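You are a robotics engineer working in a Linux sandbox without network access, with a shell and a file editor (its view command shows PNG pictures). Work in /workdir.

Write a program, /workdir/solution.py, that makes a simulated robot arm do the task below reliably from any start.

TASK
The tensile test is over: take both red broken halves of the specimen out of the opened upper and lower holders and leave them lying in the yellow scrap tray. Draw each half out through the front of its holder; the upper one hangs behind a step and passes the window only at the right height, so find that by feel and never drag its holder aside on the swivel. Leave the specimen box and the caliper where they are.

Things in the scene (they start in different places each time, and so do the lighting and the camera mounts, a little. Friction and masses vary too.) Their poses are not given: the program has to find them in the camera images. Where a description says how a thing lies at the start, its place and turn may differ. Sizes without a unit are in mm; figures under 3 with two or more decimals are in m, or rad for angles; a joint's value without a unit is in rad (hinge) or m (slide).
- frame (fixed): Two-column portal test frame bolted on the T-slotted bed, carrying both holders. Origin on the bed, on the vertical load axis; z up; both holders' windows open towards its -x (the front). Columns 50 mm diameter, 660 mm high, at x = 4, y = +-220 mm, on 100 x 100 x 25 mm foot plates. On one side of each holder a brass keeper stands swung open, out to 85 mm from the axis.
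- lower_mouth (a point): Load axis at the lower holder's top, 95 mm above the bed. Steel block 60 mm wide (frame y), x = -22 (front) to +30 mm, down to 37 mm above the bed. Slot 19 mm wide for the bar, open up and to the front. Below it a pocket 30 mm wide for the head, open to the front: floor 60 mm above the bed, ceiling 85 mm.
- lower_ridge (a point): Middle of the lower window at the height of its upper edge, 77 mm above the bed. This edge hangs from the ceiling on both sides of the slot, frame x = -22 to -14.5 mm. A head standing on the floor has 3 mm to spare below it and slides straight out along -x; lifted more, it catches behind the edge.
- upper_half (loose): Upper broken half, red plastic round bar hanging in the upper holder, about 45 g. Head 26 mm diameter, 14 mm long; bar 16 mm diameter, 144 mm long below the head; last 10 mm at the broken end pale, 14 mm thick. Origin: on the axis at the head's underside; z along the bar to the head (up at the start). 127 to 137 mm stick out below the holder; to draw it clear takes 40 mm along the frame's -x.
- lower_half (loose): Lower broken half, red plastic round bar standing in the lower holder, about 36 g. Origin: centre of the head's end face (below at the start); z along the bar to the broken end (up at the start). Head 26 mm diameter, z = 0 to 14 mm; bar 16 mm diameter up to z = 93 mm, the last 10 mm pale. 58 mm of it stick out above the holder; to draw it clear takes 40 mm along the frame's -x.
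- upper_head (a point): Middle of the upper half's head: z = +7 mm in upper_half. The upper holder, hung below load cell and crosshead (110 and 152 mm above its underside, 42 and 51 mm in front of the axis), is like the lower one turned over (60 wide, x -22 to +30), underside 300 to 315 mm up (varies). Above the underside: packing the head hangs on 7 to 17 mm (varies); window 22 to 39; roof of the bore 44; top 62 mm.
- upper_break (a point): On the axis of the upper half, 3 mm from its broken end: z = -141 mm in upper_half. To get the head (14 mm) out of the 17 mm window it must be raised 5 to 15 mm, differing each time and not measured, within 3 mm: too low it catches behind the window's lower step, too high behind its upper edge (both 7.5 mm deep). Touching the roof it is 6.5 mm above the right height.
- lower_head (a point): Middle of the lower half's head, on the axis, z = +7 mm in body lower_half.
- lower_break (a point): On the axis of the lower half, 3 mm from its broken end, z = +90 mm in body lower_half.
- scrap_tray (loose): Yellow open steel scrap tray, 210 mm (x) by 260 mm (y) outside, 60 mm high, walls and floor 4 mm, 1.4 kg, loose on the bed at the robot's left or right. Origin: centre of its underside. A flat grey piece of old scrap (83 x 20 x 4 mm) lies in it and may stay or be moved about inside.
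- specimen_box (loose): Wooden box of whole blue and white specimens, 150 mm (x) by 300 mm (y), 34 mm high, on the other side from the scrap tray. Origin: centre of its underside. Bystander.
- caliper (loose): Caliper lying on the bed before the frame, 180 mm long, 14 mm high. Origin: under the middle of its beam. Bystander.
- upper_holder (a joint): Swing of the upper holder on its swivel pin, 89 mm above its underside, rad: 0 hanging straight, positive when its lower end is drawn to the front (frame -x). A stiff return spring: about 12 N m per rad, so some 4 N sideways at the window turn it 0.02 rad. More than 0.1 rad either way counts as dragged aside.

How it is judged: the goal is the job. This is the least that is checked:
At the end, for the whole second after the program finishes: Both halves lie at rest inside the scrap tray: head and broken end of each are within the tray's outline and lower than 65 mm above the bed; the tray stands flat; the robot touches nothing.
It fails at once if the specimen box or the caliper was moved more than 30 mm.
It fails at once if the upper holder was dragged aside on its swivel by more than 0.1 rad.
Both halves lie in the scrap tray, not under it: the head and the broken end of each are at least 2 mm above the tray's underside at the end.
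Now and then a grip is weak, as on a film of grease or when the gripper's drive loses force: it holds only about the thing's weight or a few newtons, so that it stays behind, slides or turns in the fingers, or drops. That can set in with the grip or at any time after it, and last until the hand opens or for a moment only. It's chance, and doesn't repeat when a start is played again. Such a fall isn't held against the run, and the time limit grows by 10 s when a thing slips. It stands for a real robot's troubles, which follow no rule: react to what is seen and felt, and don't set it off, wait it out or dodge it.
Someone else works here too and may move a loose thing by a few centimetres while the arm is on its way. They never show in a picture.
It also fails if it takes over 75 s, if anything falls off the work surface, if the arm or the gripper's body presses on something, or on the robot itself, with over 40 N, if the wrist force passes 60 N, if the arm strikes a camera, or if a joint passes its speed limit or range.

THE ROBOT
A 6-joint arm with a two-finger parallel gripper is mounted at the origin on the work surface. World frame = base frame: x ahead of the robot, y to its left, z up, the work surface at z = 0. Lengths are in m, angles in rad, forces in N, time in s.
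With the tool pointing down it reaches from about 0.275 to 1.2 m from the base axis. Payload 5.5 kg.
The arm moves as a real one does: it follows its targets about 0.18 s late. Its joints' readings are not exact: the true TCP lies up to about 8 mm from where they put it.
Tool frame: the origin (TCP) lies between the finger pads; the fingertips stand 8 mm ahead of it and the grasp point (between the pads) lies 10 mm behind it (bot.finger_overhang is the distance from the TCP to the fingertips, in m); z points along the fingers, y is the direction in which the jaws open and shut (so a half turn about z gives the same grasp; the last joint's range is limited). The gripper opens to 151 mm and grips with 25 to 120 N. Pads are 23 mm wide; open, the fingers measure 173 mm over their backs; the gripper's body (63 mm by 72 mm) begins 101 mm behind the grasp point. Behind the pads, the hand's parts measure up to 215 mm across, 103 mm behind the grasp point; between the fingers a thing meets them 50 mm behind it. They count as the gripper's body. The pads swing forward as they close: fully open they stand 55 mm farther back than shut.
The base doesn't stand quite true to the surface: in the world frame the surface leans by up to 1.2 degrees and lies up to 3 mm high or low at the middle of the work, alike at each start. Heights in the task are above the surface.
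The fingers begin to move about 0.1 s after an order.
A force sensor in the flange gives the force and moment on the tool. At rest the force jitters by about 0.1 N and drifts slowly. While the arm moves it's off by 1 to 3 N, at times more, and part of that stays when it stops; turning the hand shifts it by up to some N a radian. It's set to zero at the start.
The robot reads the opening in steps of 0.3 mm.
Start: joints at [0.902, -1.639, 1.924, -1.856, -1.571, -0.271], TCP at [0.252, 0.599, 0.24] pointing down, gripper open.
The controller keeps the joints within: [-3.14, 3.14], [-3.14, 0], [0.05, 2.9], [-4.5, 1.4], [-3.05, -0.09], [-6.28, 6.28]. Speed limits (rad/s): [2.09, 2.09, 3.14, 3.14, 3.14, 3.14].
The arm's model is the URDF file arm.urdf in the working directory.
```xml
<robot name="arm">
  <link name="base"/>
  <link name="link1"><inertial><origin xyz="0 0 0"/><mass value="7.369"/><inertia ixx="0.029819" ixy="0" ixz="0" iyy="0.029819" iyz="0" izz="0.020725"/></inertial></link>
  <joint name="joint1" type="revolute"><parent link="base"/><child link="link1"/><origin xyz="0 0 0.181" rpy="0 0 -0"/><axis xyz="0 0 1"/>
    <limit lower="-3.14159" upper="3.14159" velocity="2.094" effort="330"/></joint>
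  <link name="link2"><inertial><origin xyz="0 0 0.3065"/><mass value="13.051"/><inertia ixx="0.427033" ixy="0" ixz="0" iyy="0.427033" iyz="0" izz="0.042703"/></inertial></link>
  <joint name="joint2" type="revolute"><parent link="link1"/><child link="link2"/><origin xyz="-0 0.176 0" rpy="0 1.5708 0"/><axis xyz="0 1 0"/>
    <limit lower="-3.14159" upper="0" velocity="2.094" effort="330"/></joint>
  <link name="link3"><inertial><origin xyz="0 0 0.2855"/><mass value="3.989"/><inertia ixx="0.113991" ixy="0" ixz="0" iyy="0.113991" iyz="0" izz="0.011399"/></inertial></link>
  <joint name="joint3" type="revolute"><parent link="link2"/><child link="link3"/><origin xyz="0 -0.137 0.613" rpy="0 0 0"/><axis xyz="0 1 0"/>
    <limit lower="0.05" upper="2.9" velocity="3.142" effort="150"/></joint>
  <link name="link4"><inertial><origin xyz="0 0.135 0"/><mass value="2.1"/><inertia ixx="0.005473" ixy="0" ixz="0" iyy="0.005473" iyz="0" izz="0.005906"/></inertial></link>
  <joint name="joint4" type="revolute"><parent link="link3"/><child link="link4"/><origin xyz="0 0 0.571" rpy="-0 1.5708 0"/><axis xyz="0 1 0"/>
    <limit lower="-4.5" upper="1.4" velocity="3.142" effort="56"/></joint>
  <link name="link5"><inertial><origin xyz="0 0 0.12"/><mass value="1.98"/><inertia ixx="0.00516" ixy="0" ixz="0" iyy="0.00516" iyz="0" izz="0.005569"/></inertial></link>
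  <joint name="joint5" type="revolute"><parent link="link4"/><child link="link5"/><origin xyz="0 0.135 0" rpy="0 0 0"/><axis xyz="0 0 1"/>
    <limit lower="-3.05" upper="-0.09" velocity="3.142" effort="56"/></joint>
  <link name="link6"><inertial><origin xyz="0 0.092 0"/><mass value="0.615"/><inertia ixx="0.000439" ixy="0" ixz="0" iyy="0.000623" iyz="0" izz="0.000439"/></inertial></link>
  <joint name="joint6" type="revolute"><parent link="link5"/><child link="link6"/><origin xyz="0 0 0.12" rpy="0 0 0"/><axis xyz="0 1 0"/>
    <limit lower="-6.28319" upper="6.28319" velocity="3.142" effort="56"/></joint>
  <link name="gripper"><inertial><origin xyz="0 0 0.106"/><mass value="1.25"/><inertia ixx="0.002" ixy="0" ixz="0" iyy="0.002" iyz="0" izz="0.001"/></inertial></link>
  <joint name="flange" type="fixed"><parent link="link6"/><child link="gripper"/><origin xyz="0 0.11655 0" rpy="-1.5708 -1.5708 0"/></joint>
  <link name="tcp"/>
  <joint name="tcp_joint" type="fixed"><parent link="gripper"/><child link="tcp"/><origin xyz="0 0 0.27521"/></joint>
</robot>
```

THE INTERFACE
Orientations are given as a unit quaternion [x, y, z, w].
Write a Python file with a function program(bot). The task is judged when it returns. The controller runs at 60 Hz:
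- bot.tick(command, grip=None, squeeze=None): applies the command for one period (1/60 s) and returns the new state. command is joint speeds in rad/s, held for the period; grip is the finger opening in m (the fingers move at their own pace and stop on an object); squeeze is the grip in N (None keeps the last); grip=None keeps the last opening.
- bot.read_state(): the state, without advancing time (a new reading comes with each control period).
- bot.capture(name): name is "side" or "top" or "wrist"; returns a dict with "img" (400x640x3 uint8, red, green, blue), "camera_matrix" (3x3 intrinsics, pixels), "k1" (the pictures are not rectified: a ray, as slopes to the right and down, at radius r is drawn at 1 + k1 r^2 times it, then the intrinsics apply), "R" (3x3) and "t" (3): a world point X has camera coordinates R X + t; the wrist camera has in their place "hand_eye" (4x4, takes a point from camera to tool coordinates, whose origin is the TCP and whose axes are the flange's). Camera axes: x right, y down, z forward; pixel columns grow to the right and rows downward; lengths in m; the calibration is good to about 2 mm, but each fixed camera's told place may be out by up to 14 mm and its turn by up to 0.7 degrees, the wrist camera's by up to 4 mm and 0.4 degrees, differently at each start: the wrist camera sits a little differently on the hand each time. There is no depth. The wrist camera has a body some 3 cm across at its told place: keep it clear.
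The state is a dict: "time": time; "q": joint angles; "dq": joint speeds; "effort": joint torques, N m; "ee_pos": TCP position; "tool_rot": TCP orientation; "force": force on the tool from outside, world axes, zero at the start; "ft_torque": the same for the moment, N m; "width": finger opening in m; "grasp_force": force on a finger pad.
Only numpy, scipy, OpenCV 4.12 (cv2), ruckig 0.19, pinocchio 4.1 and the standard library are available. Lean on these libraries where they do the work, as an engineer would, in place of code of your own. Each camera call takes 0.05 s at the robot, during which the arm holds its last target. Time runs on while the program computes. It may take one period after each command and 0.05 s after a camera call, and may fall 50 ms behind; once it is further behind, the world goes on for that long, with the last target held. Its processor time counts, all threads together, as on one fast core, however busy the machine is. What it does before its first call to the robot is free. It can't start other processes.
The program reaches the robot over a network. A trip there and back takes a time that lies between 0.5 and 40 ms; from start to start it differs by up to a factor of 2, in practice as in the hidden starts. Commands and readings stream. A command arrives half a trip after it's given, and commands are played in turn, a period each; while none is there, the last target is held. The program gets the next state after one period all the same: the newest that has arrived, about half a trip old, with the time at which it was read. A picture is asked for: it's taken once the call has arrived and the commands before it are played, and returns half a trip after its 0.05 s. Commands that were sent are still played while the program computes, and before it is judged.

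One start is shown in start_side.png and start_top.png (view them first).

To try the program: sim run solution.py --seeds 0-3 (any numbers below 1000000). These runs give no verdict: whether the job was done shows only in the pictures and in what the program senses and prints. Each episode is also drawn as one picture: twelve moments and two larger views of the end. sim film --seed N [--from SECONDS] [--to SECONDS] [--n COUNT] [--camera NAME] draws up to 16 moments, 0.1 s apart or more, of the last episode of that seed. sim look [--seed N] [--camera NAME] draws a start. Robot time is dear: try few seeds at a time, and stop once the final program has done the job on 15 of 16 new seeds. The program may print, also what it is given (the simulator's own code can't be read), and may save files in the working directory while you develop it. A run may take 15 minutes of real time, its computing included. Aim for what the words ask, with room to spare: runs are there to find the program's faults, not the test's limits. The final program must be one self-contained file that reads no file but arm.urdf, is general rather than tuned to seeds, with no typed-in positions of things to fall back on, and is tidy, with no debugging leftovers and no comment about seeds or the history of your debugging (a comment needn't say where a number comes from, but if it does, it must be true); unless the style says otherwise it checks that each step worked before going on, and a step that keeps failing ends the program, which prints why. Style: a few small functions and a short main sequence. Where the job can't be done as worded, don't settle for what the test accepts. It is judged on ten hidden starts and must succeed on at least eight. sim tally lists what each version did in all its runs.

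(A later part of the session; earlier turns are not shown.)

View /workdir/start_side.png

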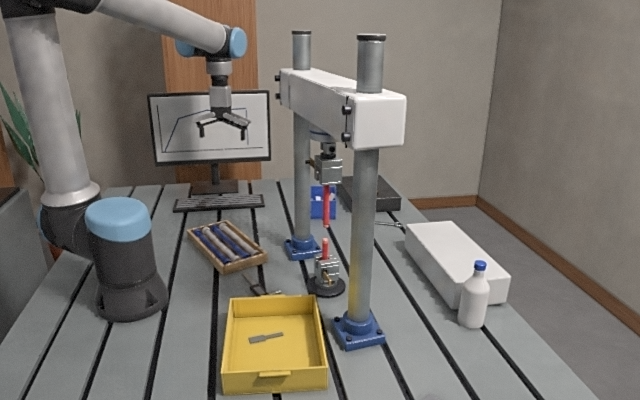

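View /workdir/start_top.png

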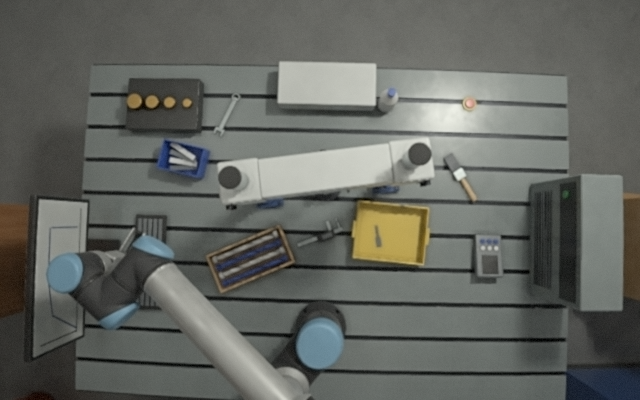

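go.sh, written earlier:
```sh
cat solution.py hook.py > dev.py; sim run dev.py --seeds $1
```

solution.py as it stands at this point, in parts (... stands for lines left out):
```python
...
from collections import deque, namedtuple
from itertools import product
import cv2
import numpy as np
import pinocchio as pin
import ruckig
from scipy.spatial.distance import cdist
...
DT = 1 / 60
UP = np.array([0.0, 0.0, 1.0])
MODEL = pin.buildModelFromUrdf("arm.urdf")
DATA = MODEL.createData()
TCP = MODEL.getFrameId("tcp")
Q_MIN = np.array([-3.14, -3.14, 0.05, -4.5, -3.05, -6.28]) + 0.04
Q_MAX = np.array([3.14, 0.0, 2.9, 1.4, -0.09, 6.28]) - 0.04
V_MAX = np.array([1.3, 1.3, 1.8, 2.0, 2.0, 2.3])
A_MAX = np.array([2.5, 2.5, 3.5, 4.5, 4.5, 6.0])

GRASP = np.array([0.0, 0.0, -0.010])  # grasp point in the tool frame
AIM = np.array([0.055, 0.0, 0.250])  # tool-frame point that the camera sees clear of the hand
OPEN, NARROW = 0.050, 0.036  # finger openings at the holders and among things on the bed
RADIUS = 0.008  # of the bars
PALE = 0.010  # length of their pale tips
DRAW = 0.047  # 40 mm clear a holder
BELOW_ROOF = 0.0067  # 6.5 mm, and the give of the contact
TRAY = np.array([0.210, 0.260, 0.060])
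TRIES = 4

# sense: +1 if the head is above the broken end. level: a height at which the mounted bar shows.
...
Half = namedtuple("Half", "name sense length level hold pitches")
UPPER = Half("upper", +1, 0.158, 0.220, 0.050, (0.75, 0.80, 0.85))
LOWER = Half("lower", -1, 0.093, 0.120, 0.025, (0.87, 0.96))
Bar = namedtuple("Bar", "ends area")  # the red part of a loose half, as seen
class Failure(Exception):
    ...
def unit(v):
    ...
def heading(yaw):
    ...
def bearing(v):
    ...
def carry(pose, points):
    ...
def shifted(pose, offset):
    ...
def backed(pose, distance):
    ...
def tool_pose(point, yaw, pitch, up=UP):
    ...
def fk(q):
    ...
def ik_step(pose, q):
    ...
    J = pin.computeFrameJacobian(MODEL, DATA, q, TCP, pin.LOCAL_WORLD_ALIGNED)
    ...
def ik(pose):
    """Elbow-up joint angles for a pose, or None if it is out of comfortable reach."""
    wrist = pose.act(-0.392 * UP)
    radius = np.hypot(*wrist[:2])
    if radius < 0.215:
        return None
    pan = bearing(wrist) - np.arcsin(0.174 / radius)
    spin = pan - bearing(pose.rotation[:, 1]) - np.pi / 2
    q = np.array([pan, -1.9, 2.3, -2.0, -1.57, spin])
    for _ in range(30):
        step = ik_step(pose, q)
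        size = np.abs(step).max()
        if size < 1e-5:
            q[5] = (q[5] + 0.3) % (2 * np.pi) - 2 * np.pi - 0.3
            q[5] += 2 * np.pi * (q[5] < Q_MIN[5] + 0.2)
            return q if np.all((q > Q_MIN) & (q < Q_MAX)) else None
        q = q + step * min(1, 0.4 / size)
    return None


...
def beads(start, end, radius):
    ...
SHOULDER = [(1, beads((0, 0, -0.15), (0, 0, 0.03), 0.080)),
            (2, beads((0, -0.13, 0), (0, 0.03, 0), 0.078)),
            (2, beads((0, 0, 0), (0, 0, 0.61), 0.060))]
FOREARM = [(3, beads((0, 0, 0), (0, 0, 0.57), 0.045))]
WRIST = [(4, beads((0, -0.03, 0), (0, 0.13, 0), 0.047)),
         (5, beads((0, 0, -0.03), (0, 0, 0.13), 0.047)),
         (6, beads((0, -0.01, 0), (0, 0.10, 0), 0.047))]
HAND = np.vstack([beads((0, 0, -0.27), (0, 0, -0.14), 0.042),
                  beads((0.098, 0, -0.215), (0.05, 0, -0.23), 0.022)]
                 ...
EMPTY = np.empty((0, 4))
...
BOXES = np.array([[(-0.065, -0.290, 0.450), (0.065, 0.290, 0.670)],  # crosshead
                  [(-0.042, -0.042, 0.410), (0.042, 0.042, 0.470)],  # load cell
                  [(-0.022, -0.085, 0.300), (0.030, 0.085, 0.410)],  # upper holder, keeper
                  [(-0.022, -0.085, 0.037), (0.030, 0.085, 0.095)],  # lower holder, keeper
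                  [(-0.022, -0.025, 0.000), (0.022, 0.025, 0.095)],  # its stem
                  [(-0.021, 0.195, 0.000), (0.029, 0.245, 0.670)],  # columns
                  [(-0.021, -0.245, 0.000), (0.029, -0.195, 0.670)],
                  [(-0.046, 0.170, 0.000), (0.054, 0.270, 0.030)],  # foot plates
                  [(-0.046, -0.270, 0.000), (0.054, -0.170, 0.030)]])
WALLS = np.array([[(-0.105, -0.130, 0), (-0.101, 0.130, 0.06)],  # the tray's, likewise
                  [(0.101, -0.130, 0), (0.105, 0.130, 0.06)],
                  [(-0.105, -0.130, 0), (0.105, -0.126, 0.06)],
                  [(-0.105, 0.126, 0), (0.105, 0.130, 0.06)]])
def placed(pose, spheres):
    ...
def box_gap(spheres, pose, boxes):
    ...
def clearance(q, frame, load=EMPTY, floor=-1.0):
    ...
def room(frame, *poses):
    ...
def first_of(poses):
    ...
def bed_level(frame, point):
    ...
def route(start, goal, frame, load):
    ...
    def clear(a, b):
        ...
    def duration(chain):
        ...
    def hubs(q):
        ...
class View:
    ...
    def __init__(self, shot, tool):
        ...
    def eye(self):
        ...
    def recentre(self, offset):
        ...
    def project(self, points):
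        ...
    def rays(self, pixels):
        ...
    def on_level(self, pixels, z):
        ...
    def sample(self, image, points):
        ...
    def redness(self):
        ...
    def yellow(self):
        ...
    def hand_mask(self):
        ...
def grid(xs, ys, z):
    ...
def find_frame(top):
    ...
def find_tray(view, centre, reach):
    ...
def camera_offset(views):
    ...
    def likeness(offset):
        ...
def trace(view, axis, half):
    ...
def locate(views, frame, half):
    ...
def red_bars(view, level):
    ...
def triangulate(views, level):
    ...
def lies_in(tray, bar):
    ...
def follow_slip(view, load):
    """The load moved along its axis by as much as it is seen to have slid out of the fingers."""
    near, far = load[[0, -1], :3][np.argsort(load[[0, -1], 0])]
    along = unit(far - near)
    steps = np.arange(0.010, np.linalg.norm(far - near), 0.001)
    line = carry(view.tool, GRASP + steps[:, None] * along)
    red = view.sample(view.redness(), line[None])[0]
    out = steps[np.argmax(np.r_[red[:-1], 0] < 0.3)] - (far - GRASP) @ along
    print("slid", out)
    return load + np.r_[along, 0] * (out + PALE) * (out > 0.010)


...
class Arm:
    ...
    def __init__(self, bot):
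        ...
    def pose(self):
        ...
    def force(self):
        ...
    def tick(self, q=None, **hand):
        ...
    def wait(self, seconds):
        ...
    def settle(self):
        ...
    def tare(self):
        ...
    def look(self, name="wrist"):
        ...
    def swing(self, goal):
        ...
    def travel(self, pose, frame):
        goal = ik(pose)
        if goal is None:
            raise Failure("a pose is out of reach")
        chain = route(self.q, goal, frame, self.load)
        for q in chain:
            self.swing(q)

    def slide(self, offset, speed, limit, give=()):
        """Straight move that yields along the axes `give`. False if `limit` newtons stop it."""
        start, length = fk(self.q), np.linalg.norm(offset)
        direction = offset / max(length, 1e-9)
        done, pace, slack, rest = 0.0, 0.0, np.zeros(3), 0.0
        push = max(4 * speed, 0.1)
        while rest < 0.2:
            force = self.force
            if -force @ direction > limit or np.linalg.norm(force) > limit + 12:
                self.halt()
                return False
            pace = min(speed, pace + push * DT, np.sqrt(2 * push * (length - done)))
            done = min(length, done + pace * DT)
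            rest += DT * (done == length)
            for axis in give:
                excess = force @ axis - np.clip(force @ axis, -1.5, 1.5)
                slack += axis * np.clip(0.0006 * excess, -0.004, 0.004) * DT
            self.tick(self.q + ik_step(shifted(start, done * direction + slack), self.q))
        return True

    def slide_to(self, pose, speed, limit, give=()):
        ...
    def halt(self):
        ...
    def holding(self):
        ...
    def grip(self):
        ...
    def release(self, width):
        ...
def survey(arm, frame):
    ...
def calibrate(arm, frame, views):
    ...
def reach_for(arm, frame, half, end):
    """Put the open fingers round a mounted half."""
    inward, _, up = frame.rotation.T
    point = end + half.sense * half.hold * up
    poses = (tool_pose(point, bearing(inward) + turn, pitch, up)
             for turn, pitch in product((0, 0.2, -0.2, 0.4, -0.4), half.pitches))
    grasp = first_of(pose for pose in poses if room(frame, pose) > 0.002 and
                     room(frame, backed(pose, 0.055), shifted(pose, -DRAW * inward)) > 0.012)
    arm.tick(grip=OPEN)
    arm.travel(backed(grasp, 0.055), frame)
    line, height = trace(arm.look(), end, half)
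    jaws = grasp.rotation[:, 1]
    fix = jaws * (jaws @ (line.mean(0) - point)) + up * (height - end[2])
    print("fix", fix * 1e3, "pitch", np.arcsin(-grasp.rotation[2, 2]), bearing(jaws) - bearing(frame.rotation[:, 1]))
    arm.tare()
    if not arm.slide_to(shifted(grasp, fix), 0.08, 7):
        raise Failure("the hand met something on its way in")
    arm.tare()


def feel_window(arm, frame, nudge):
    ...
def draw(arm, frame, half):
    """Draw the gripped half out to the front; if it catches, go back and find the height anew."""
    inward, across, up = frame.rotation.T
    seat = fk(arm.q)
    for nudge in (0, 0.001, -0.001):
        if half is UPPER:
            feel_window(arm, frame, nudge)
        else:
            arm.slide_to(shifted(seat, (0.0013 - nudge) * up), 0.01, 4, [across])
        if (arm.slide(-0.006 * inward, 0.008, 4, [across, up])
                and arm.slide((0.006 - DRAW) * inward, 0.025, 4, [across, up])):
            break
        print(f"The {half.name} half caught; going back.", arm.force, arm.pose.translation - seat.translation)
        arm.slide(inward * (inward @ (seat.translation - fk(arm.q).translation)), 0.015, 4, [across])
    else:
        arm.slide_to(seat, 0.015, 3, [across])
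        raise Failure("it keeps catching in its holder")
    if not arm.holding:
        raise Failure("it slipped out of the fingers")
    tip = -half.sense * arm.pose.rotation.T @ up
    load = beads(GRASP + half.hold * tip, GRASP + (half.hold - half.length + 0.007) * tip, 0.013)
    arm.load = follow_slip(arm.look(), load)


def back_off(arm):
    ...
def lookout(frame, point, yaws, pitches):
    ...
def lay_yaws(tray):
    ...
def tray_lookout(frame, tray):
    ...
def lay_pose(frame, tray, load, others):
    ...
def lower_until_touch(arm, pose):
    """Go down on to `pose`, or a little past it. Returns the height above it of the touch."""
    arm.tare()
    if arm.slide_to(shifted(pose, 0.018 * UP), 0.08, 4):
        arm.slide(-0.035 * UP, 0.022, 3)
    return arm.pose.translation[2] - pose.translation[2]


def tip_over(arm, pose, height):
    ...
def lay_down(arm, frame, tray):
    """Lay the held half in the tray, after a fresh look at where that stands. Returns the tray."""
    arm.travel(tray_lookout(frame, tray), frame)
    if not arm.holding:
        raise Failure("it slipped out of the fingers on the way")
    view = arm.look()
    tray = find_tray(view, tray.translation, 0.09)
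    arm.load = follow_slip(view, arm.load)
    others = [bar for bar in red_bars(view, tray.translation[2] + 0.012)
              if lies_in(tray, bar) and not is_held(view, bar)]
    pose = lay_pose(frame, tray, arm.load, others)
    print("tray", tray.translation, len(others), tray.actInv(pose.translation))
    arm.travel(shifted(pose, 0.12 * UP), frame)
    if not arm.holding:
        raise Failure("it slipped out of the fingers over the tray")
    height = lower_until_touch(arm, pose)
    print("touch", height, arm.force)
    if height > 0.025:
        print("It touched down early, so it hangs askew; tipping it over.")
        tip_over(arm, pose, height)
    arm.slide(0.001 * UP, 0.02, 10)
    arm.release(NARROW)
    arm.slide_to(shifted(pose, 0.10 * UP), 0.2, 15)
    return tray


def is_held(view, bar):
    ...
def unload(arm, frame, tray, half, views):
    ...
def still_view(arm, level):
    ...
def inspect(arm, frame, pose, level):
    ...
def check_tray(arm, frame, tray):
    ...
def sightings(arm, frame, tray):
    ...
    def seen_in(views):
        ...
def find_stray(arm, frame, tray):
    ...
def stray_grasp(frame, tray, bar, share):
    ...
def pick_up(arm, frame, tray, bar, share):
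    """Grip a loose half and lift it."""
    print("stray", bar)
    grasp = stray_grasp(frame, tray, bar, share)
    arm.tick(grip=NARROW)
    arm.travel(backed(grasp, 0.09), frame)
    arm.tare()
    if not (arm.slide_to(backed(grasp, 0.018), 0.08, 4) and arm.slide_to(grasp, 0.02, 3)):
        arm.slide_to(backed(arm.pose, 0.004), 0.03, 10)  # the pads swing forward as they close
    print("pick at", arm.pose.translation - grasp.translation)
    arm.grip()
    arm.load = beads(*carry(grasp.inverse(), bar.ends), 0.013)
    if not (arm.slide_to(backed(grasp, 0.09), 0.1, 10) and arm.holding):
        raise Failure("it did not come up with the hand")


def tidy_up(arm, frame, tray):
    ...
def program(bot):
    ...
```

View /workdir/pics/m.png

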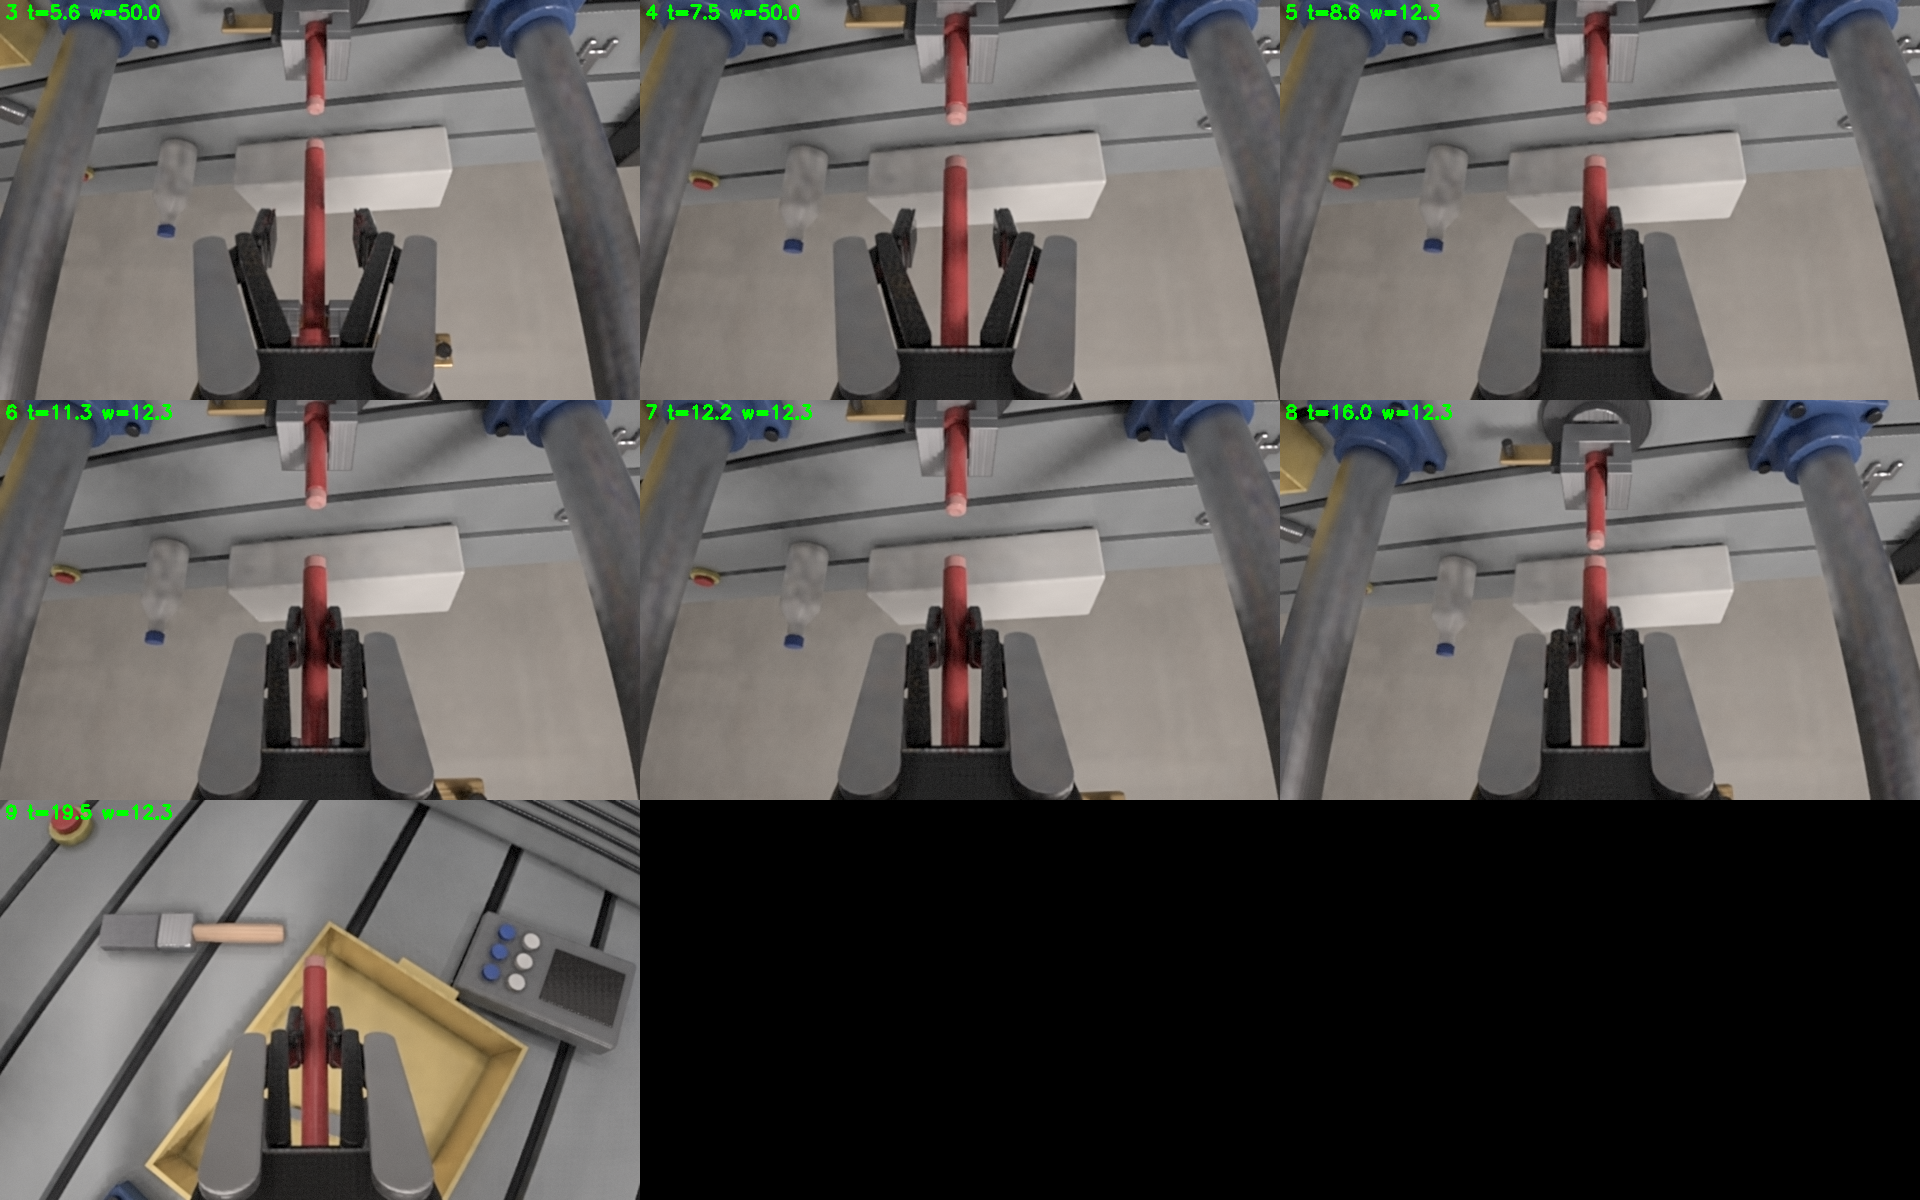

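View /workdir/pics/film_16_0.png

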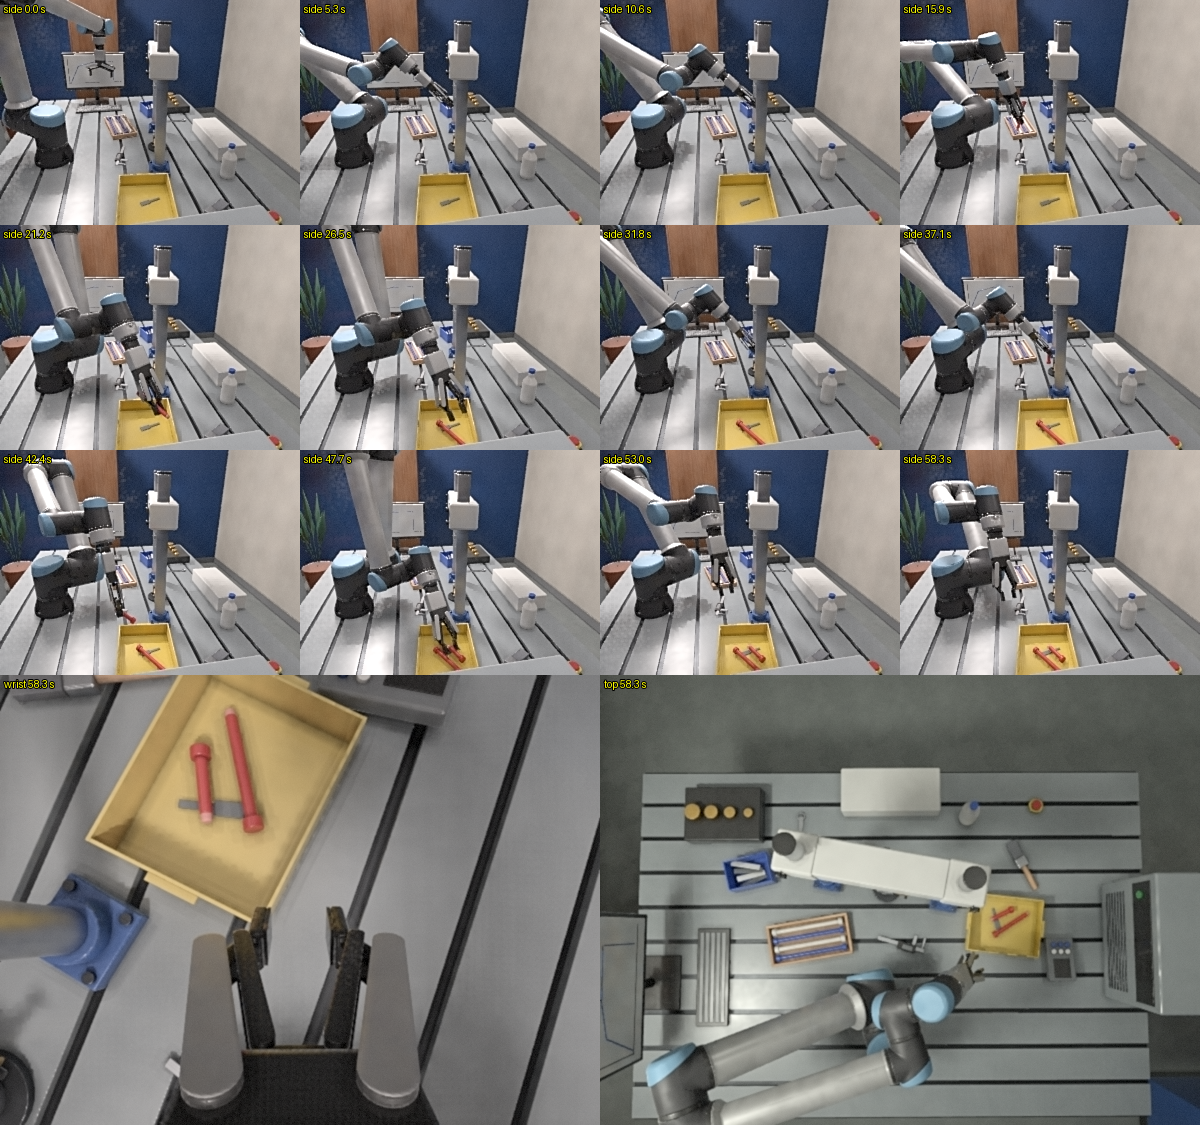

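```bash
cd /workdir; cat > ed.py <<'E'
s=open('solution.py').read()
def rep(a,b):
    global s
    assert s.count(a)==1,(s.count(a),a)
    s=s.replace(a,b)
def save(): open('solution.py','w').write(s)
E
python3 - <<'E'
from ed import *
rep('''            q[5] = (q[5] + 0.3) % (2 * np.pi) - 2 * np.pi - 0.3
            q[5] += 2 * np.pi * (q[5] < Q_MIN[5] + 0.2)
''','''            q[5] = (q[5] + np.pi) % (2 * np.pi) - np.pi
''')
rep('''        chain = route(self.q, goal, frame, self.load)
        for q in chain:
''','''        spins = [spin for spin in goal[5] + np.array([-2, 0, 2]) * np.pi if abs(spin) < 6.0]
        goal[5] = min(spins, key=lambda spin: abs(spin - self.q[5]) + 0.4 * abs(spin))
        for q in route(self.q, goal, frame, self.load):
''')
rep('''        """Straight move that yields along the axes `give`. False if `limit` newtons stop it."""
''','''        """Straight move that yields along the axes `give`. False if `limit` newtons stop it.

        Several speeds are spread evenly over the way."""
        speeds = np.atleast_1d(speed)
''')
rep("push = max(4 * speed, 0.1)","push = max(4 * speeds.max(), 0.1)")
rep("            pace = min(speed, pace","            allowed = np.interp(done, np.linspace(0, length, len(speeds)), speeds)\n            pace = min(allowed, pace")
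rep("[-3:], 0)","[-2:], 0)")
rep('''    if arm.slide_to(shifted(pose, 0.018 * UP), 0.08, 4):
        arm.slide(-0.035 * UP, 0.022, 3)
''','''    arm.slide_to(shifted(pose, -0.02 * UP), (0.12, 0.12, 0.09, 0.045, 0.035, 0.02, 0.012, 0.012), 3.5)
''')
rep('''    if not (arm.slide_to(backed(grasp, 0.018), 0.08, 4) and arm.slide_to(grasp, 0.02, 3)):
''','''    if not arm.slide_to(grasp, (0.12, 0.09, 0.04, 0.03, 0.018, 0.012), 3.5):
''')
rep('''    if not arm.slide_to(shifted(grasp, fix), 0.08, 7):''','''    if not arm.slide_to(shifted(grasp, fix), (0.09, 0.07, 0.04), 7):''')
rep('''        if (arm.slide(-0.006 * inward, 0.008, 4, [across, up])
                and arm.slide((0.006 - DRAW) * inward, 0.025, 4, [across, up])):
''','''        if arm.slide(-DRAW * inward, (0.007, 0.010) + (0.025,) * 7, 4, [across, up]):
''')
rep('''    load = beads(GRASP + half.hold * tip, GRASP + (half.hold - half.length + 0.007) * tip, 0.013)
''','''    load = np.linspace([*(GRASP + half.hold * tip), RADIUS],
                       [*(GRASP + (half.hold - half.length + 0.007) * tip), HEAD], 12)
''')
rep('''RADIUS = 0.008  # of the bars
''','''RADIUS, HEAD = 0.008, 0.013  # radii of the bars and of their heads
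''')
rep("arm.load = beads(*carry(grasp.inverse(), bar.ends), 0.013)","arm.load = beads(*carry(grasp.inverse(), bar.ends), HEAD)")
rep('''    near, far = load[[0, -1], :3][np.argsort(load[[0, -1], 0])]
    along = unit(far - near)
    steps = np.arange(0.010, np.linalg.norm(far - near), 0.001)
''','''    tip, head = load[0, :3], load[-1, :3]
    if load[0, 3] > RADIUS or tip[0] < head[0]:  # only a tip on the camera's side can be followed
        return load
    along = unit(tip - head)
    steps = np.arange(0.010, np.linalg.norm(tip - head), 0.001)
''')
rep('''< 0.3)] - (far - GRASP) @ along
    print("slid", out)
    return load + np.r_[along, 0] * (out + PALE) * (out > 0.010)''','''< 0.3)] + PALE / 2 - (tip - GRASP) @ along
    print("slid", out)
    return load + np.r_[along, 0] * out * (out > 0.008)''')
rep('''    arm.slide(0.001 * UP, 0.02, 10)
''','''    arm.slide(0.001 * UP, 0.02, 20)
''')
save()
E
sh go.sh 1-4
```

```text
seed 1: ran (47.83 s, 0.33 s of it while the program computed)
  peaks (forces smoothed over 0.04 s; joint_speed as a share of its limit): {'wrist_N': 14.45, 'joint_speed': 0.73}
  printed:
    [0.1] tray fit 0.9896271824836731 -3
    [0.1] frame [0.6725 0.1604 0.    ] 0.14481249823893938 tray [ 0.4392 -0.3605  0.    ]
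    [4.0] offset 0.002599999999999981 0.6706240826485426
    [4.0] upper axis [0.6919 0.1427 0.2324] up [-0.0665  0.0272  0.9974] ends [0.1903 0.1891]
    [4.0] lower axis [0.695  0.1408 0.1268] up [-0.0365  0.0001  0.9993] ends [0.165  0.1648]
    [4.0] upper axis [0.6919 0.1427 0.2319] up [-0.0662  0.0271  0.9974] ends [0.1898 0.1886]
    [5.6] fix [ 0.1583 -0.7309 -0.7723] pitch 0.6875677226623266 0.0022721404671708356
    [11.3] roof [0.6976 0.1436 0.2552] [ 1.0881 -1.4516 -4.4095]
    [15.0] slid 0.0009999999999999454
    [16.9] tray fit 0.7195392847061157 -3
    [16.9] slid 0.0019999999999999463
    [16.9] tray [ 0.4583 -0.3776  0.0082] 0 [ 0.0379 -0.0511  0.0172]
    [23.7] touch 0.003525084510411898 [-2.5856  3.7598  9.434 ]
    [25.6] lower axis [0.695  0.1408 0.1265] up [-0.0361  0.0001  0.9993] ends [0.165  0.1643]
    [28.4] fix [-0.1708  1.1978 -0.1511] pitch 0.8074161975614285 0.0022721404671708356
    [36.5] tray fit 0.6630444526672363 -3
    [36.5] tray [ 0.4579 -0.3856  0.0082] 1 [0.0338 0.0091 0.0177]
    [41.5] touch 0.0025281941905100427 [-1.9623  1.0303  6.291 ]
    [46.5] tray fit 0.6852386593818665 -3
    [46.5] bars [([[0.054, -0.084, 0.018], [-0.038, 0.033, 0.019]], 1895), ([[0.076, -0.04, 0.025], [0.028, 0.027, 0.013]], 1313)]
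    [46.5] Both halves lie in the scrap tray.
    LOG 0442
seed 2: ran (45.51 s, 0.31 s of it while the program computed)
  peaks (forces smoothed over 0.04 s; joint_speed as a share of its limit): {'wrist_N': 18.82, 'joint_speed': 0.73}
  printed:
    [0.1] tray fit 0.9861710667610168 0
    [0.1] frame [ 0.689  -0.0369  0.    ] -0.013512691013328082 tray [0.47  0.294 0.   ]
    [4.0] offset -0.0008000000000000125 0.854757448105386
    [4.0] upper axis [ 0.6838 -0.0439  0.2338] up [-0.0222  0.0052  0.9997] ends [0.1883 0.1874]
    [4.0] lower axis [ 0.687  -0.0441  0.1275] up [-0.0491  0.0036  0.9988] ends [0.1669 0.1651]
    [4.0] upper axis [ 0.6838 -0.0439  0.2337] up [-0.0221  0.0052  0.9997] ends [0.1883 0.1874]
    [5.6] fix [ 0.0129  0.2747 -0.4149] pitch 0.7277680569889424 0.00010900234038691003
    [10.8] roof [ 0.6907 -0.0436  0.2495] [ 1.5792 -0.1384 -5.1101]
    [14.5] slid 0.002999999999999947
    [16.2] tray fit 0.4672500193119049 0
    [16.2] slid -0.03500000000000002
    [16.2] tray [0.466  0.282  0.0064] 0 [ 0.0416 -0.0019  0.0172]
    [21.6] touch -0.002150823519358802 [-4.3542 -1.8252  9.1591]
    [23.4] lower axis [ 0.687  -0.0441  0.1275] up [-0.0491  0.0036  0.9988] ends [0.1669 0.1651]
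    [25.6] fix [-0.0212 -0.0924  0.9   ] pitch 0.8477651398562566 0.00010900234038691003
    [34.3] tray fit 0.38750389218330383 0
    [34.3] tray [0.466  0.282  0.0064] 1 [-0.0016  0.0141  0.0177]
    [39.5] touch -0.004160958462563799 [-3.5688 -2.4202  9.9584]
    [44.1] tray fit 0.4057025611400604 0
    [44.1] bars [([[-0.003, -0.008, 0.005], [0.01, 0.076, 0.011]], 1553), ([[0.076, 0.022, 0.007], [-0.027, -0.089, 0.01]], 2412)]
    [44.1] Both halves lie in the scrap tray.
    LOG 7636
seed 3: ran (46.03 s, 0.34 s of it while the program computed)
  peaks (forces smoothed over 0.04 s; joint_speed as a share of its limit): {'wrist_N': 18.29, 'joint_speed': 0.73}
  printed:
    [0.1] tray fit 0.9815271496772766 9
    [0.1] frame [ 0.6155 -0.1313  0.    ] -0.04694534826140773 tray [0.3318 0.3922 0.    ]
    [5.0] offset -1.3877787807814457e-17 0.767319078912451
    [5.0] upper axis [ 0.6216 -0.1276  0.2296] up [-0.0156  0.0179  0.9997] ends [0.1853 0.1828]
    [5.0] lower axis [ 0.6244 -0.1292  0.1255] up [-0.0447  0.0234  0.9987] ends [0.1649 0.1629]
    [5.0] upper axis [ 0.6216 -0.1276  0.2296] up [-0.0155  0.0178  0.9997] ends [0.1853 0.1828]
    [6.6] fix [ 0.0113 -0.1162 -1.0174] pitch 0.7334813866208835 0.00028041095289799145
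    [12.2] roof [ 0.6285 -0.1277  0.2487] [ 0.5352  0.0774 -4.5407]
    [16.0] slid 0.0009999999999999523
    [17.9] tray fit 0.7466182112693787 9
    [17.9] slid 0.0009999999999999523
    [17.9] tray [ 0.3391  0.3974 -0.0031] 0 [ 0.0405 -0.0009  0.0172]
    [22.8] touch 0.004632583616670698 [-4.334  -3.1211 11.3772]
    [24.6] lower axis [ 0.6244 -0.1292  0.1255] up [-0.0439  0.023   0.9988] ends [0.1648 0.1629]
    [27.6] fix [-0.0009  0.196   0.6095] pitch 0.8534454975896208 0.00028041095289799145
    [35.7] tray fit 0.6755597591400146 9
    [35.7] tray [ 0.3424  0.4019 -0.0031] 1 [0.0347 0.0154 0.0177]
    [39.7] touch 0.019623345396439288 [-2.2566 -1.2425  7.5381]
    [44.6] tray fit 0.6569435596466064 9
    [44.6] bars [([[0.095, 0.046, 0.027], [0.036, -0.014, 0.017]], 1822), ([[0.04, 0.04, 0.015], [-0.057, -0.077, 0.021]], 2412)]
    [44.6] Both halves lie in the scrap tray.
    LOG 4736
seed 4: ran (45.59 s, 0.22 s of it while the program computed)
  peaks (forces smoothed over 0.04 s; joint_speed as a share of its limit): {'wrist_N': 13.29, 'joint_speed': 0.73}
  printed:
    [0.1] tray fit 0.9830138087272644 6
    [0.1] frame [0.6216 0.0627 0.    ] -0.17670885607003628 tray [ 0.3196 -0.3644  0.    ]
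    [3.9] offset -1.3877787807814457e-17 0.8438666638635202
    [3.9] upper axis [0.6421 0.0598 0.2259] up [-0.0306  0.0198  0.9993] ends [0.1894 0.1889]
    [3.9] lower axis [0.6452 0.0579 0.122 ] up [-0.0411  0.0312  0.9987] ends [0.1602 0.1602]
    [3.9] upper axis [0.6421 0.0598 0.2258] up [-0.0305  0.0197  0.9993] ends [0.1889 0.1889]
    [5.5] fix [-0.0657 -0.2101  0.8313] pitch 0.7163051003723462 0.00047368549342508004
    [10.6] roof [0.6484 0.0588 0.2513] [-0.4296  0.2054 -3.7237]
    [14.3] slid 0.0009999999999999384
    [16.9] tray fit 0.7488876581192017 6
    [16.9] slid 0.0009999999999999384
    [16.9] tray [ 0.3328 -0.3751  0.0055] 0 [ 0.039  -0.0503  0.0172]
    [21.9] touch 0.00431289663274164 [-2.0069  2.6046  6.7586]
    [23.7] lower axis [0.6452 0.0579 0.1218] up [-0.0403  0.0309  0.9987] ends [0.1597 0.1602]
    [26.7] fix [-0.0682 -0.2179  0.8637] pitch 0.8362815503958055 0.00047368549342508004
    [35.5] tray fit 0.6659225821495056 6
    [35.5] tray [ 0.3328 -0.3751  0.0055] 2 [-0.0005 -0.014   0.0177]
    [39.3] touch 0.02240253222702272 [-1.0577  0.913   6.0051]
    [44.2] tray fit 0.669266402721405 6
    [44.2] bars [([[0.064, -0.08, 0.018], [-0.029, 0.039, 0.012]], 2559), ([[-0.054, 0.002, 0.007], [-0.059, -0.086, 0.015]], 1789)]
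    [44.2] Both halves lie in the scrap tray.
    LOG 2808
seed 1 drawn, picture: /workdir/pics/film_20_1.png
seed 2 drawn, picture: /workdir/pics/film_20_2.png
seed 3 drawn, picture: /workdir/pics/film_20_3.png
seed 4 drawn, picture: /workdir/pics/film_20_4.png
4 run
```

```bash
cd /workdir; python3 - <<'E'
import pickle,cv2,numpy as np
from solution import *
rows=[]
for k in ('0442','7636','4736','2808'):
    log,shots=pickle.load(open(f'd/run_{k}.pkl','rb'))
    r=[]
    for i in (5,8,9):
        v=View(shots[i],fk(shots[i]['st']['q']));m=v.img[...,::-1].copy()
        for mask,c in ((v.yellow(),(255,0,0)),(v.redness()>.3,(0,255,0))):
            cv2.drawContours(m,cv2.findContours(mask.astype('u1'),cv2.RETR_LIST,1)[0],-1,c)
        r.append(m)
    rows.append(np.hstack(r))
cv2.imwrite('pics/m.png',np.vstack(rows))
E
```

View /workdir/pics/m.png

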